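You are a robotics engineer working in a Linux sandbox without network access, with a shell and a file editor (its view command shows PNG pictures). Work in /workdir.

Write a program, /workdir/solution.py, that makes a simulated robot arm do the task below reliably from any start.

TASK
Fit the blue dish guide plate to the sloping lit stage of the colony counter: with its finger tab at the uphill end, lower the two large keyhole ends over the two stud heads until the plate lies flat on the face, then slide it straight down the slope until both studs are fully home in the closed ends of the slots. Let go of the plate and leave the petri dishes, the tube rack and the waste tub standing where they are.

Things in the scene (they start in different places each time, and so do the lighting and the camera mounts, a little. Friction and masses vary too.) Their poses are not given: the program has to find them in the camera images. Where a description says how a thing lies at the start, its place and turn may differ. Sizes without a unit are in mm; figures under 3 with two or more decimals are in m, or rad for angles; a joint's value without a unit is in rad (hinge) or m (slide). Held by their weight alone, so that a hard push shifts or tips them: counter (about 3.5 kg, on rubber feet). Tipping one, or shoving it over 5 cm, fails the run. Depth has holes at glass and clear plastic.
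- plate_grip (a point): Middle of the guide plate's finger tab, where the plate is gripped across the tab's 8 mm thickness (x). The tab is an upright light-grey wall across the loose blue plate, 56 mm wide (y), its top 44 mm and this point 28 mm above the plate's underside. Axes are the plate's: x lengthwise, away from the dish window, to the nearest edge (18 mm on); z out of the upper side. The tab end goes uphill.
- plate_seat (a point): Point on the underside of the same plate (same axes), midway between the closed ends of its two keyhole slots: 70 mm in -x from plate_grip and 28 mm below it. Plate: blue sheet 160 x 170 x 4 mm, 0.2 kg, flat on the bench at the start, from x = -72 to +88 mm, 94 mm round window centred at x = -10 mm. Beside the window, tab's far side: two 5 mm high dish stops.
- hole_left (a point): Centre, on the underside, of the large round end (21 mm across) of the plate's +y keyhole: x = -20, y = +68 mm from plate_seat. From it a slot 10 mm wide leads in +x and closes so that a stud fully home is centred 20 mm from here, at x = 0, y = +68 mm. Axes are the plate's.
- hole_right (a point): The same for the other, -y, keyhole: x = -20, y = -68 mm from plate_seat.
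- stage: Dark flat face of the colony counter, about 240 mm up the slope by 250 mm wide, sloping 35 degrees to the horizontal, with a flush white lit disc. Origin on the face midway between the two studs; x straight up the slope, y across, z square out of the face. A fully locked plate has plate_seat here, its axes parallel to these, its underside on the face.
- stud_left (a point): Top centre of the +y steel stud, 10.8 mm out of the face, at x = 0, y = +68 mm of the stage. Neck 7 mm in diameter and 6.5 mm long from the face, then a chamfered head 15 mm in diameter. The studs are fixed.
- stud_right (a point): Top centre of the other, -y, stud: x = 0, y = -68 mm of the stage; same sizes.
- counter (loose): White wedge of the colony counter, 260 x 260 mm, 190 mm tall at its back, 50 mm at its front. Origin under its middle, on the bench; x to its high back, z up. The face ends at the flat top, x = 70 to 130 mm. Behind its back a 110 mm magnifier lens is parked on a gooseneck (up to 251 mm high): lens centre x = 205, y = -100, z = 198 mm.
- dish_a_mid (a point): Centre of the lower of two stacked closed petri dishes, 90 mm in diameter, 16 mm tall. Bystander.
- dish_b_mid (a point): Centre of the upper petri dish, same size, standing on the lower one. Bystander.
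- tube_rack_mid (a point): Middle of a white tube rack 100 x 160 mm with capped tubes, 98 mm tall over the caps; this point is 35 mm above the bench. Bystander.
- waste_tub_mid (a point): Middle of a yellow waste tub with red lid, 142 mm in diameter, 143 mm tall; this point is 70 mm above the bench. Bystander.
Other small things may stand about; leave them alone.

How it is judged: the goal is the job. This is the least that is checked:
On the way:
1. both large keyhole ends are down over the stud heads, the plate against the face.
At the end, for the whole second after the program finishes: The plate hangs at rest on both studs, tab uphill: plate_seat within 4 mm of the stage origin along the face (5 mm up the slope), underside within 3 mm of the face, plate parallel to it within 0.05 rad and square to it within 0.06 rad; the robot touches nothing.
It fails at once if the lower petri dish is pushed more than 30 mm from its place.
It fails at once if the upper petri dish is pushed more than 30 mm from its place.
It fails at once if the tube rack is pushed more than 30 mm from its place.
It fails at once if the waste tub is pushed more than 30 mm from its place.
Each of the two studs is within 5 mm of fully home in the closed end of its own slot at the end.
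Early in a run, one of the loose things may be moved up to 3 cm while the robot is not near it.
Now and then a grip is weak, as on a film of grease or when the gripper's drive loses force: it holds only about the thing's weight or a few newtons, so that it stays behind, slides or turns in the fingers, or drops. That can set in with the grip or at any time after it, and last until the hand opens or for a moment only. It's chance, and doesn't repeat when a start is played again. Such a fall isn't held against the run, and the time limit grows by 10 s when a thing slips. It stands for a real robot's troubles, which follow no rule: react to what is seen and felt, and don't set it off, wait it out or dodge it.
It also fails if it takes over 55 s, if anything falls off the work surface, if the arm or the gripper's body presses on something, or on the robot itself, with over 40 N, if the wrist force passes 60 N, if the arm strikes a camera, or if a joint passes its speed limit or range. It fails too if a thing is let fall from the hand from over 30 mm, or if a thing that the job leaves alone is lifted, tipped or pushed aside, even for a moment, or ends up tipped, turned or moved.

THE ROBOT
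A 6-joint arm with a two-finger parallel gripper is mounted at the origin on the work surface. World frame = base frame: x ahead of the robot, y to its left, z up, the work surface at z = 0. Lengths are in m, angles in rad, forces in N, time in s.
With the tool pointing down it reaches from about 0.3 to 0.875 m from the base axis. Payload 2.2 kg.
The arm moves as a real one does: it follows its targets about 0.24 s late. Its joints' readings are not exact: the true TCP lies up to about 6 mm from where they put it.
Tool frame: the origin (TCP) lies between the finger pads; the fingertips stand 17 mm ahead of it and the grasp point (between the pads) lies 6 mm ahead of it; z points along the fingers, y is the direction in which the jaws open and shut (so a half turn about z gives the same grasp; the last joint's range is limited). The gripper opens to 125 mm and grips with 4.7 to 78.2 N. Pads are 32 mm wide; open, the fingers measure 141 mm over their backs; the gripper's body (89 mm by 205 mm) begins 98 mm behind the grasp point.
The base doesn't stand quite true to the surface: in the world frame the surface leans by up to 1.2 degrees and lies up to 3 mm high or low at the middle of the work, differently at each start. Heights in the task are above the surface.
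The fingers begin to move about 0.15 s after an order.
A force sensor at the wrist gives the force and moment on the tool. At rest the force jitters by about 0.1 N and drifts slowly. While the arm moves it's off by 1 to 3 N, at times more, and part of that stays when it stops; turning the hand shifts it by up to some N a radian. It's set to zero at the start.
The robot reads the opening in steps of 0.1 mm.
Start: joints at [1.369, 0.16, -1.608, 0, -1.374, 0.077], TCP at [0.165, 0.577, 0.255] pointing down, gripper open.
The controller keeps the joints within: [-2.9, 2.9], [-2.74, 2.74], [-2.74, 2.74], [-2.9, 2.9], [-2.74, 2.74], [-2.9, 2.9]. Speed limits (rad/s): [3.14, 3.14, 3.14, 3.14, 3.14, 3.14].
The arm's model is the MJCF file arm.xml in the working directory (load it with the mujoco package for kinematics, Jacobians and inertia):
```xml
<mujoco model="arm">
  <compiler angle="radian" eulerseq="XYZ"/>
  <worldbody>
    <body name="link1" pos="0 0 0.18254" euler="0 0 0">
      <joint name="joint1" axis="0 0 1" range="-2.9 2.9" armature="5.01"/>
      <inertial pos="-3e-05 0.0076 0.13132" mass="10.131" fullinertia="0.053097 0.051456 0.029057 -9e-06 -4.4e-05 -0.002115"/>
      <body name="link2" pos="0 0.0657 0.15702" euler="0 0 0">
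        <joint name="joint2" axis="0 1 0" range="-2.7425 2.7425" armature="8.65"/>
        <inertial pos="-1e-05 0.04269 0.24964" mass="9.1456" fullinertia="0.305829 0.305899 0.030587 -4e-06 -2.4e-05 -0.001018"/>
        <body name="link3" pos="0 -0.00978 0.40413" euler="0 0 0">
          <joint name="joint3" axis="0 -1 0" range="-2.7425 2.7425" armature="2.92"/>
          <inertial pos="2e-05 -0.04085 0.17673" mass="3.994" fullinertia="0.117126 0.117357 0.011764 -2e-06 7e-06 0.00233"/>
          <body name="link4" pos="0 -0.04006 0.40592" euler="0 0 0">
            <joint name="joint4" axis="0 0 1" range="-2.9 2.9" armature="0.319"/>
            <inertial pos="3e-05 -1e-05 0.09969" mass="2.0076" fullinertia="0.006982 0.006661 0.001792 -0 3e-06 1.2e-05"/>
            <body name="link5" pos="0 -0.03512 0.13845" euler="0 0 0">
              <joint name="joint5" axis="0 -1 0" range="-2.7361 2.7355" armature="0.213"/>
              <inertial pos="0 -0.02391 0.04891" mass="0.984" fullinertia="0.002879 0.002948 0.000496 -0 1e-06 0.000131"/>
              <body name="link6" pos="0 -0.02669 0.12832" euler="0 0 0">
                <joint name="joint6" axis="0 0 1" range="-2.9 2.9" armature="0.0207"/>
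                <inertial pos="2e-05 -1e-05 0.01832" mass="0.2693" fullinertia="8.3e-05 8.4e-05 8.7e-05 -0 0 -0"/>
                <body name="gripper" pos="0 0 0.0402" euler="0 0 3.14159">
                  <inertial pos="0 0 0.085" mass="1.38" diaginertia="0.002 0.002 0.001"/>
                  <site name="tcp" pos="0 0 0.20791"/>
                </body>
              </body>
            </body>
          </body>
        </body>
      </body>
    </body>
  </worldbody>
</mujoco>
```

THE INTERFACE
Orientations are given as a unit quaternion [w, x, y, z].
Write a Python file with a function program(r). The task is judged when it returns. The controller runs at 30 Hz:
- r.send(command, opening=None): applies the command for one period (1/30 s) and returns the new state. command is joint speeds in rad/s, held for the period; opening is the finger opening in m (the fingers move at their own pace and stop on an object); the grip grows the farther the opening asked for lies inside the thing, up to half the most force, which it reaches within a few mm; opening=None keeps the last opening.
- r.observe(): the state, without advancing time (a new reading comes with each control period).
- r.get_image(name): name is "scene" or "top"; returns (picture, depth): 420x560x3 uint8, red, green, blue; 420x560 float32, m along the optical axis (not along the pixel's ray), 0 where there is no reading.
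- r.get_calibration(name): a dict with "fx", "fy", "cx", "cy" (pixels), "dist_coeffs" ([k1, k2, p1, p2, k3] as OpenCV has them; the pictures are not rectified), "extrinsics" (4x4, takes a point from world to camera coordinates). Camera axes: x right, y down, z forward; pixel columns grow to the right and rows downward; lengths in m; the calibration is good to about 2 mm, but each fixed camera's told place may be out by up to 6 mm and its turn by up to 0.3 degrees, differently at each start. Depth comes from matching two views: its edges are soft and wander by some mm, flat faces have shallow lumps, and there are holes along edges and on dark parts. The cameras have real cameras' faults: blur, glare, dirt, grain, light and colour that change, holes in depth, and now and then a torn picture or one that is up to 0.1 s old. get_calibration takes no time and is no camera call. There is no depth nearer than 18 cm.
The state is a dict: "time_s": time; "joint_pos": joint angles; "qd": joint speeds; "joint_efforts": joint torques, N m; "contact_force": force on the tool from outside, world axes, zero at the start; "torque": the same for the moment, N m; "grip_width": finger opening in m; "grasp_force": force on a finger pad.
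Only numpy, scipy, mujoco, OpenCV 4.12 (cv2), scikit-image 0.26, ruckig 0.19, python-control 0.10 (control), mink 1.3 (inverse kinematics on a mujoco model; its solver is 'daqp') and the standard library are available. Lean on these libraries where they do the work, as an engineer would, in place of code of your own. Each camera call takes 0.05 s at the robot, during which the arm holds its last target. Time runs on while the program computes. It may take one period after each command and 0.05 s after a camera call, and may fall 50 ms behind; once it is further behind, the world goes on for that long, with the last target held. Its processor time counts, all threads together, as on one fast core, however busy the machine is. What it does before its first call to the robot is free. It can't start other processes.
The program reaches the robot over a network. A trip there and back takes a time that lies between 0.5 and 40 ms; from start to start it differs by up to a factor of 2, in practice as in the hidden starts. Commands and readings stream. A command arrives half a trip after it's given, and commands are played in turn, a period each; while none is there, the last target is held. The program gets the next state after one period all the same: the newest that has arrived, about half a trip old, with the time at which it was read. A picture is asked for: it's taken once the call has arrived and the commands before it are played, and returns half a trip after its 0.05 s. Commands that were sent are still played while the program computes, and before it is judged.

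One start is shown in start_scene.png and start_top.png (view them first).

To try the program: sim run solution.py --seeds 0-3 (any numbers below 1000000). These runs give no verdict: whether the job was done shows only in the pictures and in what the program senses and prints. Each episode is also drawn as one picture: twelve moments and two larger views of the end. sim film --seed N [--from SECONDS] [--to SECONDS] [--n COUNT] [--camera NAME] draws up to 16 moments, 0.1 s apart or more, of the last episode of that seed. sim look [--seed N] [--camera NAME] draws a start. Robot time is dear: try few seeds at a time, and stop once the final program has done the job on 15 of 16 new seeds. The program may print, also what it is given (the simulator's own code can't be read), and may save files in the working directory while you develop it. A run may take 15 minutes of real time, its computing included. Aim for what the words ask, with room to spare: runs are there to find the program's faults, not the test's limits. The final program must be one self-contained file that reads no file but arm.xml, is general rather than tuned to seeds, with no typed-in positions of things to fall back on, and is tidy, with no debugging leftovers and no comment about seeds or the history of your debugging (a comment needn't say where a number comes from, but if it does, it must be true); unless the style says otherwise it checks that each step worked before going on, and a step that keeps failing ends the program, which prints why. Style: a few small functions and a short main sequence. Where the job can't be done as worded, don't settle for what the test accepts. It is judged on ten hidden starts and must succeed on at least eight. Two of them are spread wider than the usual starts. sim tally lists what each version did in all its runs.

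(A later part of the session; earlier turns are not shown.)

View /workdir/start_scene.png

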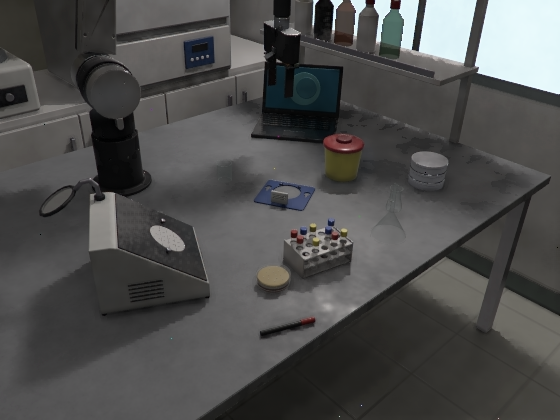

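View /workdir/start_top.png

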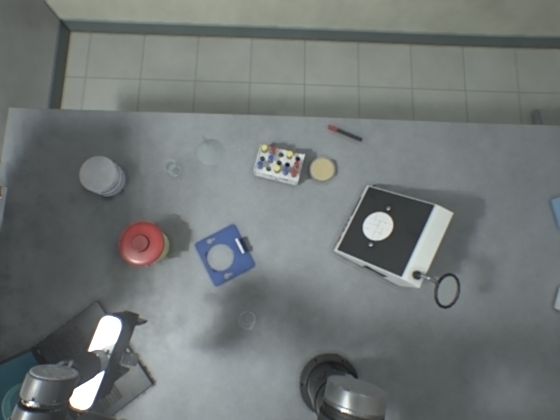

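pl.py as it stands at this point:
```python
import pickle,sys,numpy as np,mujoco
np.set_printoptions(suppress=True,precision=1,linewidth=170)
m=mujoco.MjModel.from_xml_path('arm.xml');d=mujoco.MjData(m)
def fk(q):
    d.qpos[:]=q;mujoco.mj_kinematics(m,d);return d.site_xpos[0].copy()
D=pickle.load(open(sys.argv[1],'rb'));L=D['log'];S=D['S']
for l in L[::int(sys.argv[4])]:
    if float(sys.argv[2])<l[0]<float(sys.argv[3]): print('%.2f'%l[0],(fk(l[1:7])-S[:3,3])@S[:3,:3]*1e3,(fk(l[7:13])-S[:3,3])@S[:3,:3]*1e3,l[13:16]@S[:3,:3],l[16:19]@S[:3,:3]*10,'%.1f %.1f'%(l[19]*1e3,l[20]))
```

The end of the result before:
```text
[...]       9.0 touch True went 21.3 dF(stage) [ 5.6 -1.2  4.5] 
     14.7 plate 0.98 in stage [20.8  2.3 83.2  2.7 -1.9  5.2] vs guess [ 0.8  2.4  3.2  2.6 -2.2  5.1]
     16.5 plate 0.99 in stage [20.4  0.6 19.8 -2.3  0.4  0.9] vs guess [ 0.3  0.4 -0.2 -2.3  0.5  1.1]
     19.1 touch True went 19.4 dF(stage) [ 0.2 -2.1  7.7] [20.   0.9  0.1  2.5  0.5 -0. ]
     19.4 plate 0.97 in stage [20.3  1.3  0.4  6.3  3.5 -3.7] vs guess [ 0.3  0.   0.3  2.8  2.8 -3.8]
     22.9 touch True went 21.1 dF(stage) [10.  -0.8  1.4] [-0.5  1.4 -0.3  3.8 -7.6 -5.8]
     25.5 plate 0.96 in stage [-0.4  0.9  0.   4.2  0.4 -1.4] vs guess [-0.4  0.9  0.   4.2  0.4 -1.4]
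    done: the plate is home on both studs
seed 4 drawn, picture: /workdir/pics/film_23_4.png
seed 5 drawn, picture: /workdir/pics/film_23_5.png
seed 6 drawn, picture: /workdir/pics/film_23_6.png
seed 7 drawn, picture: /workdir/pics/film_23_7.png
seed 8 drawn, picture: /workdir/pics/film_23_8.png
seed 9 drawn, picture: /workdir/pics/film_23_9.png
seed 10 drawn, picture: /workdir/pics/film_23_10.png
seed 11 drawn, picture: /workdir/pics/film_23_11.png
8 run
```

```bash
cd /workdir; ls data/run*; python3 pl.py data/run_565_196.pkl 7 11.5 3;  python3 pl.py data/run_5[6-9]?_1[0-2]?.pkl 9.5 10.3 1 2>&1 | tail -25
```

View /workdir/pics/film_23_9.png

```text
data/run_528_180.pkl
data/run_542_119.pkl
data/run_565_196.pkl
data/run_585_143.pkl
data/run_590_196.pkl
data/run_590_198.pkl
data/run_594_174.pkl
data/run_595_122.pkl
7.01 [-273.4 -301.6   81. ] [-271.4 -301.7   83.5] [0.6 0.7 0.2] [-3.4 -4.2  2.4] 44.0 0.0
7.11 [-274.3 -301.6   79.8] [-272.3 -301.7   82.3] [0.7 0.6 0.4] [-3.4 -4.   2.6] 44.0 0.0
7.21 [-275.2 -301.6   78.5] [-273.1 -301.5   81.6] [ 5.2 -0.2  3.2] [-3.3 -4.6  2.4] 44.0 2.6
7.31 [-272.9 -301.6   81.7] [-274.3 -300.8   82.1] [ 8.3 -0.3  7.2] [-1.5 -2.9  0.8] 44.0 5.1
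7.41 [-271.8 -301.6   83.3] [-274.3 -300.8   82.1] [7.2 0.1 6.1] [-1.8 -2.7  0.8] 44.0 4.3
7.51 [-270.4 -301.6   85.3] [-274.  -300.9   82.4] [1.3 2.1 2. ] [-0.4 -1.3 -0.3] 44.0 1.0
7.61 [-270.2 -301.6   85.6] [-272.1 -301.8   81.5] [ 0.9  0.9 -0.3] [-3.4 -4.3  2.5] 44.0 0.0
7.71 [-270.2 -301.6   85.6] [-270.8 -301.9   82.4] [0.5 0.8 0.6] [-3.3 -3.9  2.5] 44.0 0.0
7.81 [-270.2 -301.6   85.6] [-270.1 -302.    82.9] [0.5 0.8 0. ] [-3.4 -4.1  2.5] 44.0 0.0
7.91 [-270.2 -301.6   85.6] [-269.9 -301.8   83.7] [0.5 0.9 0.1] [-3.3 -4.   2.4] 44.0 0.0
8.01 [-270.2 -301.6   85.6] [-270.  -301.6   84.4] [0.5 0.9 0.2] [-3.4 -3.9  2.5] 38.0 0.0
8.11 [-270.2 -301.6   85.6] [-269.9 -301.6   84.7] [0.6 0.8 0.2] [-3.2 -3.9  2.7] 14.1 0.0
8.21 [-270.2 -301.6   85.6] [-269.9 -301.5   84.8] [1.1 1.1 0.5] [-1.8 -5.2  1.1] 7.8 39.0
8.31 [-270.2 -301.6   85.6] [-269.9 -301.5   84.8] [ 0.3  1.  -0.2] [-2.3 -4.9  1.9] 7.8 39.0
8.41 [-270.2 -301.6   85.6] [-269.9 -301.5   84.8] [-0.1  1.1 -0.5] [-2.5 -5.3  1.9] 7.9 16.1
8.51 [-270.2 -301.6   85.6] [-269.9 -301.6   84.8] [ 0.2  1.2 -0.7] [-2.5 -6.   1.5] 7.9 15.5
8.61 [-270.2 -301.6   85.6] [-269.9 -301.7   84.8] [-0.   1.2 -0.8] [-2.8 -6.   1.8] 7.9 15.5
8.71 [-270.2 -301.6   85.6] [-269.9 -301.8   84.8] [-0.1  1.1 -0.7] [-2.9 -5.9  2.1] 7.9 15.5
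8.81 [-270.2 -301.6   85.6] [-270.1 -301.7   85.2] [ 0.5  0.6 -0.1] [-3.5 -4.2  2.6] 14.0 0.0
8.91 [-270.2 -301.6   85.6] [-270.2 -301.6   85.7] [0.7 0.9 0.1] [-3.4 -3.8  2.3] 36.5 0.0
9.01 [-270.2 -301.6   85.6] [-270.2 -301.6   85.6] [0.6 1.  0.2] [-3.3 -4.1  2.6] 43.1 0.0
9.11 [-270.2 -301.6   85.6] [-270.2 -301.6   85.7] [0.5 0.7 0.1] [-3.4 -4.   2.7] 43.9 0.0
9.21 [-270.2 -301.6   85.6] [-270.2 -301.6   85.7] [0.6 0.8 0. ] [-3.5 -3.9  2.6] 44.0 0.0
9.31 [-270.2 -301.6   85.6] [-270.2 -301.6   85.6] [0.6 0.9 0. ] [-3.4 -4.1  2.5] 44.0 0.0
9.41 [-270.2 -301.6   85.6] [-270.2 -301.6   85.7] [0.5 1.1 0.1] [-3.4 -3.9  2.7] 38.0 0.0
9.51 [-270.2 -301.6   85.6] [-270.2 -301.6   85.6] [ 0.6  0.9 -0. ] [-3.3 -4.   2.5] 14.1 0.0
9.61 [-270.2 -301.6   85.6] [-270.2 -301.6   85.7] [0.6 1.3 0.1] [-2.4 -5.6  1.7] 7.8 39.1
9.71 [-270.2 -301.6   85.6] [-270.2 -301.6   85.7] [0.9 0.8 0.7] [-1.9 -5.2  1.5] 7.8 39.1
9.81 [-270.2 -301.6   85.6] [-270.2 -301.6   85.8] [1.  0.8 0.8] [-2.5 -5.   1.9] 7.8 39.1
9.91 [-270.2 -301.6   85.6] [-270.2 -301.6   85.7] [1.  0.9 0.6] [-2.4 -5.2  1.9] 7.8 39.1
10.01 [-270.2 -301.6   85.6] [-270.2 -301.6   85.7] [0.9 0.8 0.6] [-2.4 -5.2  1.7] 7.8 39.1
10.11 [-269.8 -301.6   86.1] [-270.2 -301.6   85.7] [0.8 0.9 0.6] [-2.4 -5.2  1.9] 7.8 39.1
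10.21 [-267.5 -301.6   89.3] [-270.1 -301.6   85.7] [-0.   1.5 -0.2] [-2.3 -4.8  2. ] 7.8 39.1
10.31 [-263.6 -301.7   94.9] [-269.  -302.1   85.2] [-0.8  1.  -2.1] [-4.3 -6.3  3.3] 7.8 39.1
10.41 [-260.1 -301.7   99.9] [-266.6 -302.4   87.1] [-0.9  0.2 -3.1] [-4.6 -7.   3.5] 7.8 39.1
10.51 [-258.7 -301.7  101.8] [-264.2 -301.9   93.2] [-1.2  0.6 -1.5] [-4.  -6.   3.3] 7.8 39.1
10.61 [-258.6 -301.7  102. ] [-261.8 -301.6   98.3] [-0.4  1.1 -1.7] [-4.  -5.9  3.1] 7.8 39.1
10.71 [-257.8 -301.7  103.1] [-260.1 -301.6  100.6] [-0.5  1.3 -1.7] [-4.2 -6.1  3.1] 7.8 39.1
10.81 [-254.3 -301.8  108.2] [-258.9 -301.9  100.8] [-0.9  0.8 -2.3] [-4.4 -6.4  3.2] 7.8 39.1
10.91 [-246.6 -302.   119.1] [-257.1 -302.2  101.9] [-0.9  0.8 -2.4] [-4.5 -6.4  3.4] 7.8 39.1
11.01 [-235.8 -302.3  134.3] [-253.3 -302.4  106.6] [-1.5  0.6 -2.6] [-4.7 -6.8  3.3] 7.8 39.1
11.11 [-224.  -302.5  151.1] [-246.7 -302.2  116.8] [-0.8  0.7 -2.1] [-4.4 -6.6  3.4] 7.8 39.1
11.21 [-213.2 -302.8  166.4] [-237.8 -302.1  130.7] [-1.   1.4 -2. ] [-4.3 -6.4  3.1] 7.8 39.1
11.31 [-205.5 -303.   177.4] [-227.6 -302.   146.3] [-0.8  1.3 -2. ] [-4.4 -6.3  3.3] 7.8 39.1
11.41 [-201.9 -303.1  182.5] [-217.9 -302.   161.4] [-0.5  0.5 -1.1] [-4.1 -6.   3. ] 7.8 39.1
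9.51 [-237.8 -289.6   82.8] [-240.9 -289.4   79.4] [-0.2  0.4 -1. ] [-2.3 -7.1  1.5] 7.8 39.1
9.54 [-237.7 -289.6   82.9] [-240.2 -289.3   80.4] [-0.6  0.2 -1. ] [-2.4 -7.2  1.6] 7.8 39.1
9.57 [-237.5 -289.6   83.3] [-239.7 -289.4   81.2] [-0.7  0.1 -1. ] [-2.3 -7.2  1.5] 7.8 39.1
9.61 [-237.  -289.6   84. ] [-239.2 -289.4   81.6] [-0.5 -0.1 -1. ] [-2.3 -7.3  1.6] 7.8 39.1
9.64 [-236.3 -289.6   85.1] [-238.8 -289.5   81.8] [-0.6  0.1 -1.1] [-2.4 -7.3  1.6] 7.8 39.1
9.68 [-235.1 -289.6   86.8] [-238.5 -289.6   81.8] [-0.6  0.1 -1.3] [-2.4 -7.5  1.8] 7.8 39.1
9.71 [-233.6 -289.6   89.1] [-238.1 -289.8   81.8] [-0.8  0.1 -1.7] [-2.4 -7.6  1.6] 7.8 39.1
9.74 [-231.6 -289.6   92.1] [-237.7 -289.9   81.9] [-0.7  0.1 -1.9] [-2.4 -7.5  1.6] 7.8 39.1
9.78 [-229.1 -289.6   95.9] [-237.1 -290.    82.2] [-0.9  0.2 -2.2] [-2.3 -7.7  1.7] 7.8 39.1
9.81 [-226.2 -289.6  100.2] [-236.4 -290.1   82.8] [-0.9  0.3 -2.5] [-2.6 -8.   1.6] 7.8 39.1
9.84 [-223.  -289.6  105. ] [-235.5 -290.1   83.9] [-1.1  0.2 -2.3] [-2.7 -7.9  1.7] 7.8 39.1
9.88 [-219.5 -289.6  110.2] [-234.3 -290.2   85.4] [-1.3  0.4 -2.3] [-2.5 -7.9  1.8] 7.8 39.1
9.91 [-215.8 -289.6  115.7] [-232.7 -290.2   87.6] [-1.3  0.4 -2.4] [-2.6 -7.9  2.1] 7.9 20.3
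9.94 [-212.  -289.6  121.4] [-230.9 -290.1   90.4] [-0.5  0.7 -2.4] [-2.4 -7.6  1.6] 7.9 15.5
9.97 [-208.2 -289.6  127.1] [-228.9 -290.    94. ] [-1.1  0.5 -2.4] [-2.4 -7.5  1.7] 7.9 14.6
10.01 [-204.4 -289.5  132.8] [-226.4 -290.    97.9] [-1.6 -0.7 -2.1] [-2.9 -8.2  2.2] 7.8 39.1
10.04 [-200.8 -289.5  138.3] [-223.7 -289.8  102.3] [-1.1 -0.1 -2.5] [-2.5 -7.9  1.7] 7.8 39.1
10.07 [-197.3 -289.5  143.6] [-220.9 -289.7  107.2] [-1.2 -0.2 -2.7] [-2.3 -7.6  1.7] 7.8 39.1
10.11 [-194.  -289.5  148.4] [-217.8 -289.5  112.3] [-1.1  0.2 -2. ] [-2.5 -7.6  1.8] 7.8 39.1
10.14 [-191.1 -289.5  152.8] [-214.6 -289.4  117.5] [-1.   0.2 -2. ] [-2.4 -7.6  1.7] 7.8 39.1
10.18 [-188.7 -289.5  156.5] [-211.3 -289.3  122.9] [-0.7  0.3 -1.9] [-2.3 -7.5  1.6] 7.8 39.1
10.21 [-186.6 -289.5  159.6] [-207.9 -289.2  128.2] [-0.6 -0.2 -1.8] [-2.4 -7.4  1.5] 7.8 39.1
10.24 [-185.  -289.5  161.9] [-204.6 -289.1  133.6] [-0.8 -0.1 -1.2] [-2.4 -7.4  1.7] 7.8 39.1
10.28 [-183.9 -289.5  163.6] [-201.5 -289.   138.7] [-0.4  0.1 -1.5] [-2.3 -7.4  1.6] 7.8 39.1
```

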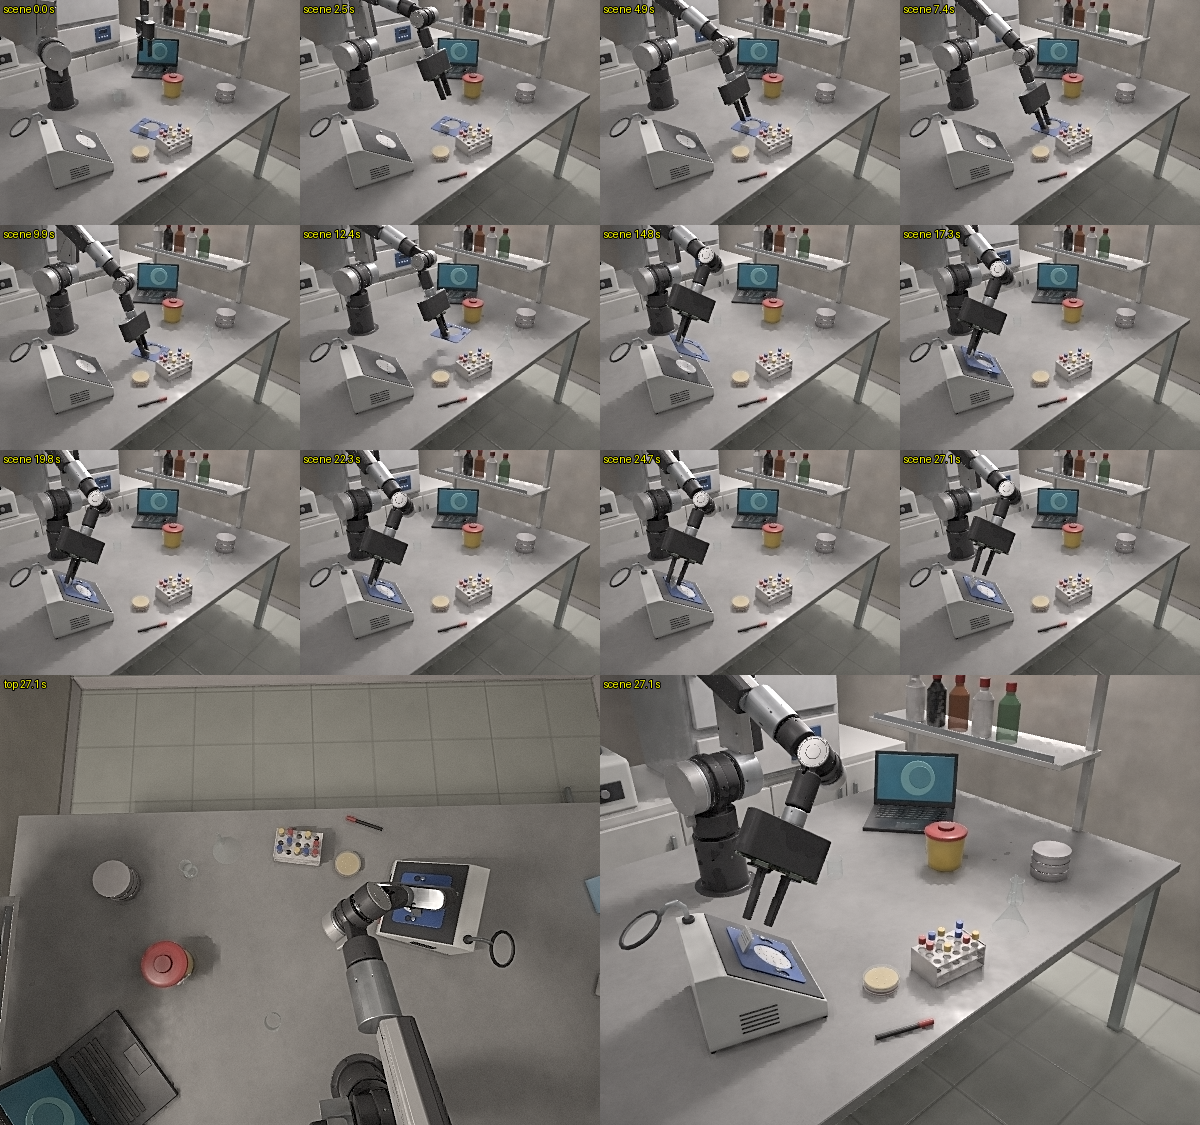

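```bash
cd /workdir; cat > inj.py <<'E'

_st2=Arm.step
_F={'t':None}
def _step2(self,q,opening=None):
    t=self.state['time_s']
    if FAULT in TRIG and self.grasp is not None and _F['t'] is None:
        g=gap(_G['sc'].stage,self.tcp()@np.linalg.inv(self.grasp))
        if TRIG[FAULT](g,self): _F['t']=t;print(_t(),'INJECT drop',FAULT,g*1e3)
    if _F['t'] is not None and opening is None and self.grasp is not None and t-_F['t']<.8: opening=.0095 if t-_F['t']<.45 else 0.
    _st2(self,q,opening)
Arm.step=_step2
TRIG={'mid':lambda g,a:np.linalg.norm(g[:3])<.38,'late':lambda g,a:np.linalg.norm(g[:3])<.25,'appr':lambda g,a:np.linalg.norm(g[:3])<.09,'hover':lambda g,a:np.linalg.norm(g[:3])<.035,'lift':lambda g,a:a.tcp()[2,3]>.04}
if FAULT=='miss':
    _al=align;_sl=slide_home
    def align(arm,scene,goal):
        _al(arm,scene,goal@pose((0,.008*_F.setdefault('m',1),0)));_F['m']=0
    def slide_home(arm,scene,d):
        _sl(arm,scene,d if _F.get('s') else .006);_F['s']=1
if FAULT=='put':
    _mh=measure_held
    def measure_held(arm,scene):
        if not _F.get('p'): _F['p']=1;raise Setback('injected')
        return _mh(arm,scene)
E
cat > gi.sh <<'E'
(cat solution.py dbg.py; echo "FAULT='$1'"; cat inj.py) > dev_$1.py; sim run dev_$1.py --seeds $2
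E
rm data/run_*; sh gi.sh mid 20; sh gi.sh late 21; sh gi.sh appr 22; sh gi.sh hover 23; sh gi.sh miss 24; sh gi.sh put 25
```

```text
seed 20: ran (25.37 s, 0.31 s of it while the program computed)
  peaks (forces smoothed over 0.04 s; joint_speed as a share of its limit): {'wrist_N': 8.45, 'joint_speed': 0.35}
  printed:
      0.3 stage 0.99 [ 541.2 -181.9  127.5] yaw -116
      0.3 plate 0.94 [555.9 104.7   9.6] yaw -82 tilt 2 vs guess [  1.1   1.    2.4  19.1  -1.6 -39.1]
      4.1 plate 0.93 [555.7 104.6   9.6] yaw -82 tilt 2 vs guess [ 0.1 -0.2 -0.   0.4  0.4 -3.8]
      8.0 touch True went 27.2 dF(stage) [ 4.1 -2.5  3.7] 
      9.4 INJECT drop mid [-289.7 -112.4   48.8  183.7  587.1  555.4]
     13.4 plate 0.98 in stage [20.6  1.6 71.7 -4.5 -0.1 -1. ] vs guess [ 0.8  1.7 -8.1 -4.4 -0.3 -1.3]
     15.2 plate 1.00 in stage [20.4  0.6 20.4  0.9 -1.7 -4.6] vs guess [ 0.2  0.5  0.3  0.7 -1.4 -4.5]
     17.9 touch True went 19.9 dF(stage) [-0.3 -0.9  5.4] [19.9  1.3 -0.4  3.1  0.4  0.2]
     18.2 plate 0.96 in stage [21.   0.5  0.3 11.9 -0.6 -2.2] vs guess [ 0.9 -0.2  1.9 10.5 -0.6 -2.7]
     21.5 touch True went 22.3 dF(stage) [ 9.4 -1.1 -2.4] [-1.1  0.1  1.4  9.8 -6.8 -4.2]
     24.1 plate 0.97 in stage [-0.6  1.   0.1 10.4  0.1 -6.4] vs guess [-0.6  1.   0.1 10.4  0.1 -6.4]
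    done: the plate is home on both studs
seed 20 drawn, picture: /workdir/pics/film_24_20.png
1 run
seed 21: ran (41.36 s, 0.44 s of it while the program computed)
  peaks (forces smoothed over 0.04 s; joint_speed as a share of its limit): {'wrist_N': 11.91, 'joint_speed': 0.35}
  printed:
      0.3 stage 1.00 [ 593.5 -161.5  125.5] yaw -129
      0.3 plate 0.96 [463.8 245.6  12.9] yaw -95 tilt 1 vs guess [  1.8  -1.6   9.5   6.5 -10.5  -7.6]
      3.7 plate 0.95 [463.1 246.2  12.4] yaw -96 tilt 1 vs guess [-0.5 -0.7 -0.5  0.2  2.9 -4.5]
      7.6 touch True went 27.4 dF(stage) [ 4.6 -0.7  3.6] 
     10.6 stage 1.00 [-10.2  17.    7.1   0.1   0.1   0.2]
     12.0 INJECT drop late [ -94.8 -194.5  103.9   95.4  307.6  294. ]
     12.9   GRIP w 0.5 f 0.0
    setback: the plate slipped out of the fingers
     16.5 plate 0.90 [642.6  57.8  11.3] yaw -131 tilt 1 vs guess [  1.2  -0.9   9.6  18.3  -2.2 -18.3]
     20.1 plate 0.87 [641.8  58.5  10.6] yaw -131 tilt 1 vs guess [-0.  -1.  -0.7  1.   3.  -0.7]
     23.9 touch True went 25.8 dF(stage) [ 4.1 -1.5  4.1] 
     25.3   GRIP w 7.8 f 39.0
     29.2 plate 0.97 in stage [13.9  1.  93.   0.9  4.6 -3. ] vs guess [-5.9  1.1 13.2  1.   4.6 -3.3]
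     31.1 plate 0.90 in stage [19.9 -0.1 20.2  0.9  3.4 -1.6] vs guess [-0.2 -0.2  0.1  0.8  3.6 -1.5]
     33.8 touch True went 19.1 dF(stage) [-0.1 -2.   7.1] [19.7  1.4  0.2  4.3  0.9  0.4]
     34.1 plate 0.92 in stage [20.2  1.9  0.5 13.4 -2.9 -1.2] vs guess [ 0.5  0.3  0.3  8.6 -3.9 -2. ]
     37.5 touch True went 21.1 dF(stage) [10.1  2.   1. ] [ -0.7   0.5   0.1   6.4 -11.9  -6.6]
     40.1 plate 0.95 in stage [-0.3  1.   0.8 11.2 -2.7 -8.2] vs guess [-0.3  1.   0.8 11.2 -2.7 -8.2]
    done: the plate is home on both studs
seed 21 drawn, picture: /workdir/pics/film_25_21.png
1 run
seed 22: ran (42.15 s, 0.44 s of it while the program computed)
  peaks (forces smoothed over 0.04 s; joint_speed as a share of its limit): {'wrist_N': 10.29, 'joint_speed': 0.35}
  printed:
      0.3 stage 0.99 [ 544.8 -208.7  120.8] yaw -111
      0.3 plate 0.86 [527.6 329.4   6. ] yaw -59 tilt 1 vs guess [ 0.7 -3.6  9.6  1.8  5.8 13.2]
      3.8 plate 0.91 [526.7 329.7   5.4] yaw -59 tilt 1 vs guess [-0.7 -0.6 -0.5  6.   1.3 -1.9]
      7.6 touch True went 26.1 dF(stage) [ 3.8 -1.5  2.6] 
     13.1 INJECT drop appr [-1.5 -9.  89.3 13.3 28.  39. ]
     13.9 stage 0.76 [0.  0.6 0.  0.4 0.1 0.6]
    setback: the plate slipped out of the fingers
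     16.9 plate 0.91 [649.6  82.2   6.8] yaw -103 tilt 1 vs guess [ 1.5 -0.6 10.6  3.1 -4.9 32. ]
     20.5 plate 0.91 [648.7  82.1   6.6] yaw -103 tilt 1 vs guess [ 0.3 -0.8 -0.2  2.7  1.7  3.2]
     24.4 touch True went 26.7 dF(stage) [ 5.2 -2.7  4.8] 
     29.9 plate 0.88 in stage [16.5  0.6 88.7 -6.1  4.3  5.5] vs guess [-3.4  0.6  8.6 -6.3  4.   5.4]
     31.8 plate 0.87 in stage [19.9 -0.2 20.1  2.5  2.2 -4.5] vs guess [-0.1 -0.2  0.3  2.8  2.6 -4.6]
     34.5 touch True went 20.1 dF(stage) [-0.6 -1.9  8.2] [20.   1.8 -0.4  4.4  0.2  0.6]
     34.8 plate 0.88 in stage [20.6  2.3  0.4  8.  -5.8  0.6] vs guess [ 0.6  0.1  0.8  2.6 -5.8 -0.3]
     38.3 touch True went 22.6 dF(stage) [ 9.7  2.2 -2.1] [ -1.8   0.1   0.1   1.  -13.3  -0.4]
     40.9 plate 0.94 in stage [-1.1 -0.   0.1  4.  -8.  -2.7] vs guess [-1.1 -0.   0.1  4.  -8.  -2.7]
    done: the plate is home on both studs
seed 22 drawn, picture: /workdir/pics/film_26_22.png
1 run
seed 23: ran (36.33 s, 0.29 s of it while the program computed)
  peaks (forces smoothed over 0.04 s; joint_speed as a share of its limit): {'wrist_N': 19.21, 'joint_speed': 0.32}
  printed:
      0.3 stage 1.00 [ 578.  -161.1  122.6] yaw -129
      0.3 plate 0.96 [507.2 362.1   5.5] yaw -77 tilt 1 vs guess [  1.   -2.8  11.6  11.4   3.1 -36.6]
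      3.6 plate 0.96 [506.3 362.7   4.8] yaw -77 tilt 1 vs guess [-0.7 -0.7 -0.7  4.2  0.8 -6.9]
      7.2 touch True went 22.6 dF(stage) [ 3.9 -0.6  2.8] 
     10.1 stage 0.96 [12.9 -4.9 -9.   0.1  0.1  0.2]
     13.4 plate 0.98 in stage [16.  -1.2 85.1 -7.7  1.9  3.7] vs guess [-3.7 -1.   5.2 -7.7  2.   3.2]
     14.4 INJECT drop hover [20.  -0.2 27.2 -2.1 -0.9 -0.1]
     15.2 plate 0.95 in stage [19.8 -0.5 -0.5  6.7 -7.3  8.9] vs guess [ -0.2  -1.2 -21.2   5.2  -7.8   8.9]
     15.3   GRIP w 9.5 f 1.0
     15.4   GRIP w 8.4 f 1.0
     15.4   GRIP w 7.8 f 39.1
     16.7 plate 0.96 in stage [ 22.8  -2.3  11.6 -89.6 -69.4 -32.3] vs guess [  3.8  -1.4  -6.  -86.3 -70.6 -31.9]
     18.2 plate 0.94 in stage [  23.2   -7.2   16.3 -157.7  -50.6   -8.5] vs guess [   1.6   -7.    -5.2 -157.6  -47.6   -7. ]
     19.9 plate 0.95 in stage [  24.5   -6.3   15.4 -140.7  -50.9   10.6] vs guess [   2.3   -6.2   -4.2 -140.8  -48.6   12.2]
     20.8   GRIP w 8.8 f 38.6
     21.7   GRIP w 8.7 f 38.6
     22.0 touch True went 4.1 dF(stage) [-4.2 -0.6  7. ] [15.6  1.  16.1  5.9  7.4  6.3]
     22.3 plate 0.97 in stage [ 12.9  -6.5  22.  -62.7 122.7  57.6] vs guess [ -4.6  -6.5   8.2 -63.4 119.9  53.1]
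    the keyholes missed the studs
     24.8 plate 1.00 in stage [17.7 -0.1 18.9 -4.6  0.5  6.6] vs guess [ 0.3 -0.1 -1.3 -4.8 -2.4  2.3]
     25.9 plate 0.98 in stage [19.9 -0.  19.9 -1.4 -1.9 -0.8] vs guess [-0.   0.   0.  -1.4 -1.6 -0.9]
     28.6 touch True went 20.5 dF(stage) [ 0.7 -1.2  7.2] [19.8  1.5 -0.1  5.   0.5  0.5]
     28.9 plate 0.95 in stage [20.6  1.5  0.   9.8 -8.5  2.1] vs guess [ 0.9  0.1  0.3  5.9 -8.4  0.2]
     32.5 touch True went 22.2 dF(stage) [  9.8 -12.2   6.8] [ -1.1   0.2  -0.6   4.4 -17.   -6.9]
     35.0 plate 0.95 in stage [-1.5 -0.3  0.6  8.5 -1.4  4.7] vs guess [-1.5 -0.3  0.6  8.5 -1.4  4.7]
    done: the plate is home on both studs
seed 23 drawn, picture: /workdir/pics/film_27_23.png
1 run
seed 24: ran (26.93 s, 0.31 s of it while the program computed)
  peaks (forces smoothed over 0.04 s; joint_speed as a share of its limit): {'wrist_N': 8.44, 'joint_speed': 0.33}
  printed:
      0.3 stage 0.99 [ 541.1 -183.3  104.4] yaw -116
      0.3 plate 0.96 [454.6 260.3  -4.1] yaw -86 tilt 1 vs guess [  2.3  -0.9   6.5  10.3   4.4 -10.3]
      3.7 plate 0.97 [454.1 260.7  -4.6] yaw -86 tilt 1 vs guess [-0.4 -0.4 -0.5  3.   2.7 -9.1]
      6.7 touch True went 13.6 dF(stage) [ 4.5 -1.2  3.9] 
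     12.6 plate 0.92 in stage [ 8.9  0.6 83.6 -0.1  0.5  6.8] vs guess [-10.8   0.7   3.7  -0.1   0.5   6.4]
     14.4 plate 0.97 in stage [19.6  8.1 19.9  2.4  1.1 -0.5] vs guess [-0.5 -0.  -0.1  2.5  1.2 -0.2]
     16.3 touch True went 9.7 dF(stage) [ 0.8 -1.2  6. ] [19.7  9.8  9.6  4.1  1.8 -0.7]
     16.6 plate 0.97 in stage [19.7  9.4 10.4  6.2  9.4 -2.9] vs guess [ 0.  -0.4  1.2  2.   7.6 -2.4]
    the keyholes missed the studs
     18.7 plate 0.95 in stage [20.1  0.4 18.5 -2.8 -9.3  1.6] vs guess [ 0.   0.4 -1.3 -2.5 -9.3  1.7]
     21.4 touch True went 19.5 dF(stage) [-0.2 -1.8  6.6] [19.8  1.8  0.9  4.5  0.5  0.6]
     21.7 plate 0.94 in stage [20.5  2.2  1.2 12.3 -0.6 -2.7] vs guess [ 0.7  0.1  0.5  6.9 -0.8 -4.1]
     23.1 touch False went 5.3 dF(stage) [ 2.   1.2 -0.9] [15.2 -0.   1.6  6.5 -1.  -5.4]
    no stop was felt at the end of the slots
     25.6 plate 0.94 in stage [-1.  -0.   0.2 11.5 -7.8 -4.4] vs guess [-1.  -0.   0.2 11.5 -7.8 -4.4]
    done: the plate is home on both studs
seed 24 drawn, picture: /workdir/pics/film_28_24.png
1 run
seed 25: ran (49.4 s, 0.43 s of it while the program computed)
  peaks (forces smoothed over 0.04 s; joint_speed as a share of its limit): {'wrist_N': 17.64, 'joint_speed': 0.35}
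  printed:
      0.3 stage 1.00 [ 533.6 -235.4  116.4] yaw -120
      0.3 plate 0.89 [450.6 262.8   0.1] yaw -50 tilt 1 vs guess [ 1.   1.9  3.  22.5 24.4 -4.8]
      3.8 plate 0.89 [450.5 263.3  -0.4] yaw -51 tilt 1 vs guess [-0.4  0.2 -0.4  2.4 -2.1 -4.5]
      7.0 touch True went 16.6 dF(stage) [ 5.2 -1.1  3.2] 
     10.0 stage 1.00 [ -8.1 -22.3   5.7   0.1   0.1   0.2]
    setback: injected
     19.8 touch True went 32.9 dF(stage) [11.8 -2.8 11.5] [-380.2 -297.6  122.7  383.9  529.6 1179. ]
     24.6 plate 0.93 [455.  267.7  -0. ] yaw -51 tilt 1 vs guess [ -0.2   2.1   2.9  25.6  19.8 -12.7]
     28.0 plate 0.91 [454.6 268.5  -0.6] yaw -51 tilt 1 vs guess [-0.8  0.2 -0.5 -0.6 -1.4 -3.4]
     31.2 touch True went 16.5 dF(stage) [ 4.7 -1.6  3.8] 
     37.3 plate 0.95 in stage [13.3 -0.1 82.7 -6.8 -2.5  4.8] vs guess [-6.5  0.1  2.9 -6.7 -2.6  4.3]
     39.1 plate 0.94 in stage [20.1 -0.3 19.9  0.5  2.6 -0.8] vs guess [-0.  -0.4 -0.1  0.5  2.9 -0.7]
     41.8 touch True went 19.6 dF(stage) [-0.1 -2.1  7.1] [20.   1.3 -0.7  3.1  0.3  0.1]
     42.1 plate 0.94 in stage [20.6  1.9 -0.1  3.8 -2.9 -2.7] vs guess [ 0.5  0.3  0.6 -0.3 -3.3 -2.9]
     45.6 touch True went 22.3 dF(stage) [10.1  3.4 -2.3] [ -1.5   0.3  -0.7  -1.9 -10.9  -3.6]
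     48.1 plate 0.96 in stage [-0.9  0.3 -0.   2.2 -3.3 -0.6] vs guess [-0.9  0.3 -0.   2.2 -3.3 -0.6]
    done: the plate is home on both studs
seed 25 drawn, picture: /workdir/pics/film_29_25.png
1 run
```

View /workdir/pics/film_26_22.png

View /workdir/pics/film_25_21.png

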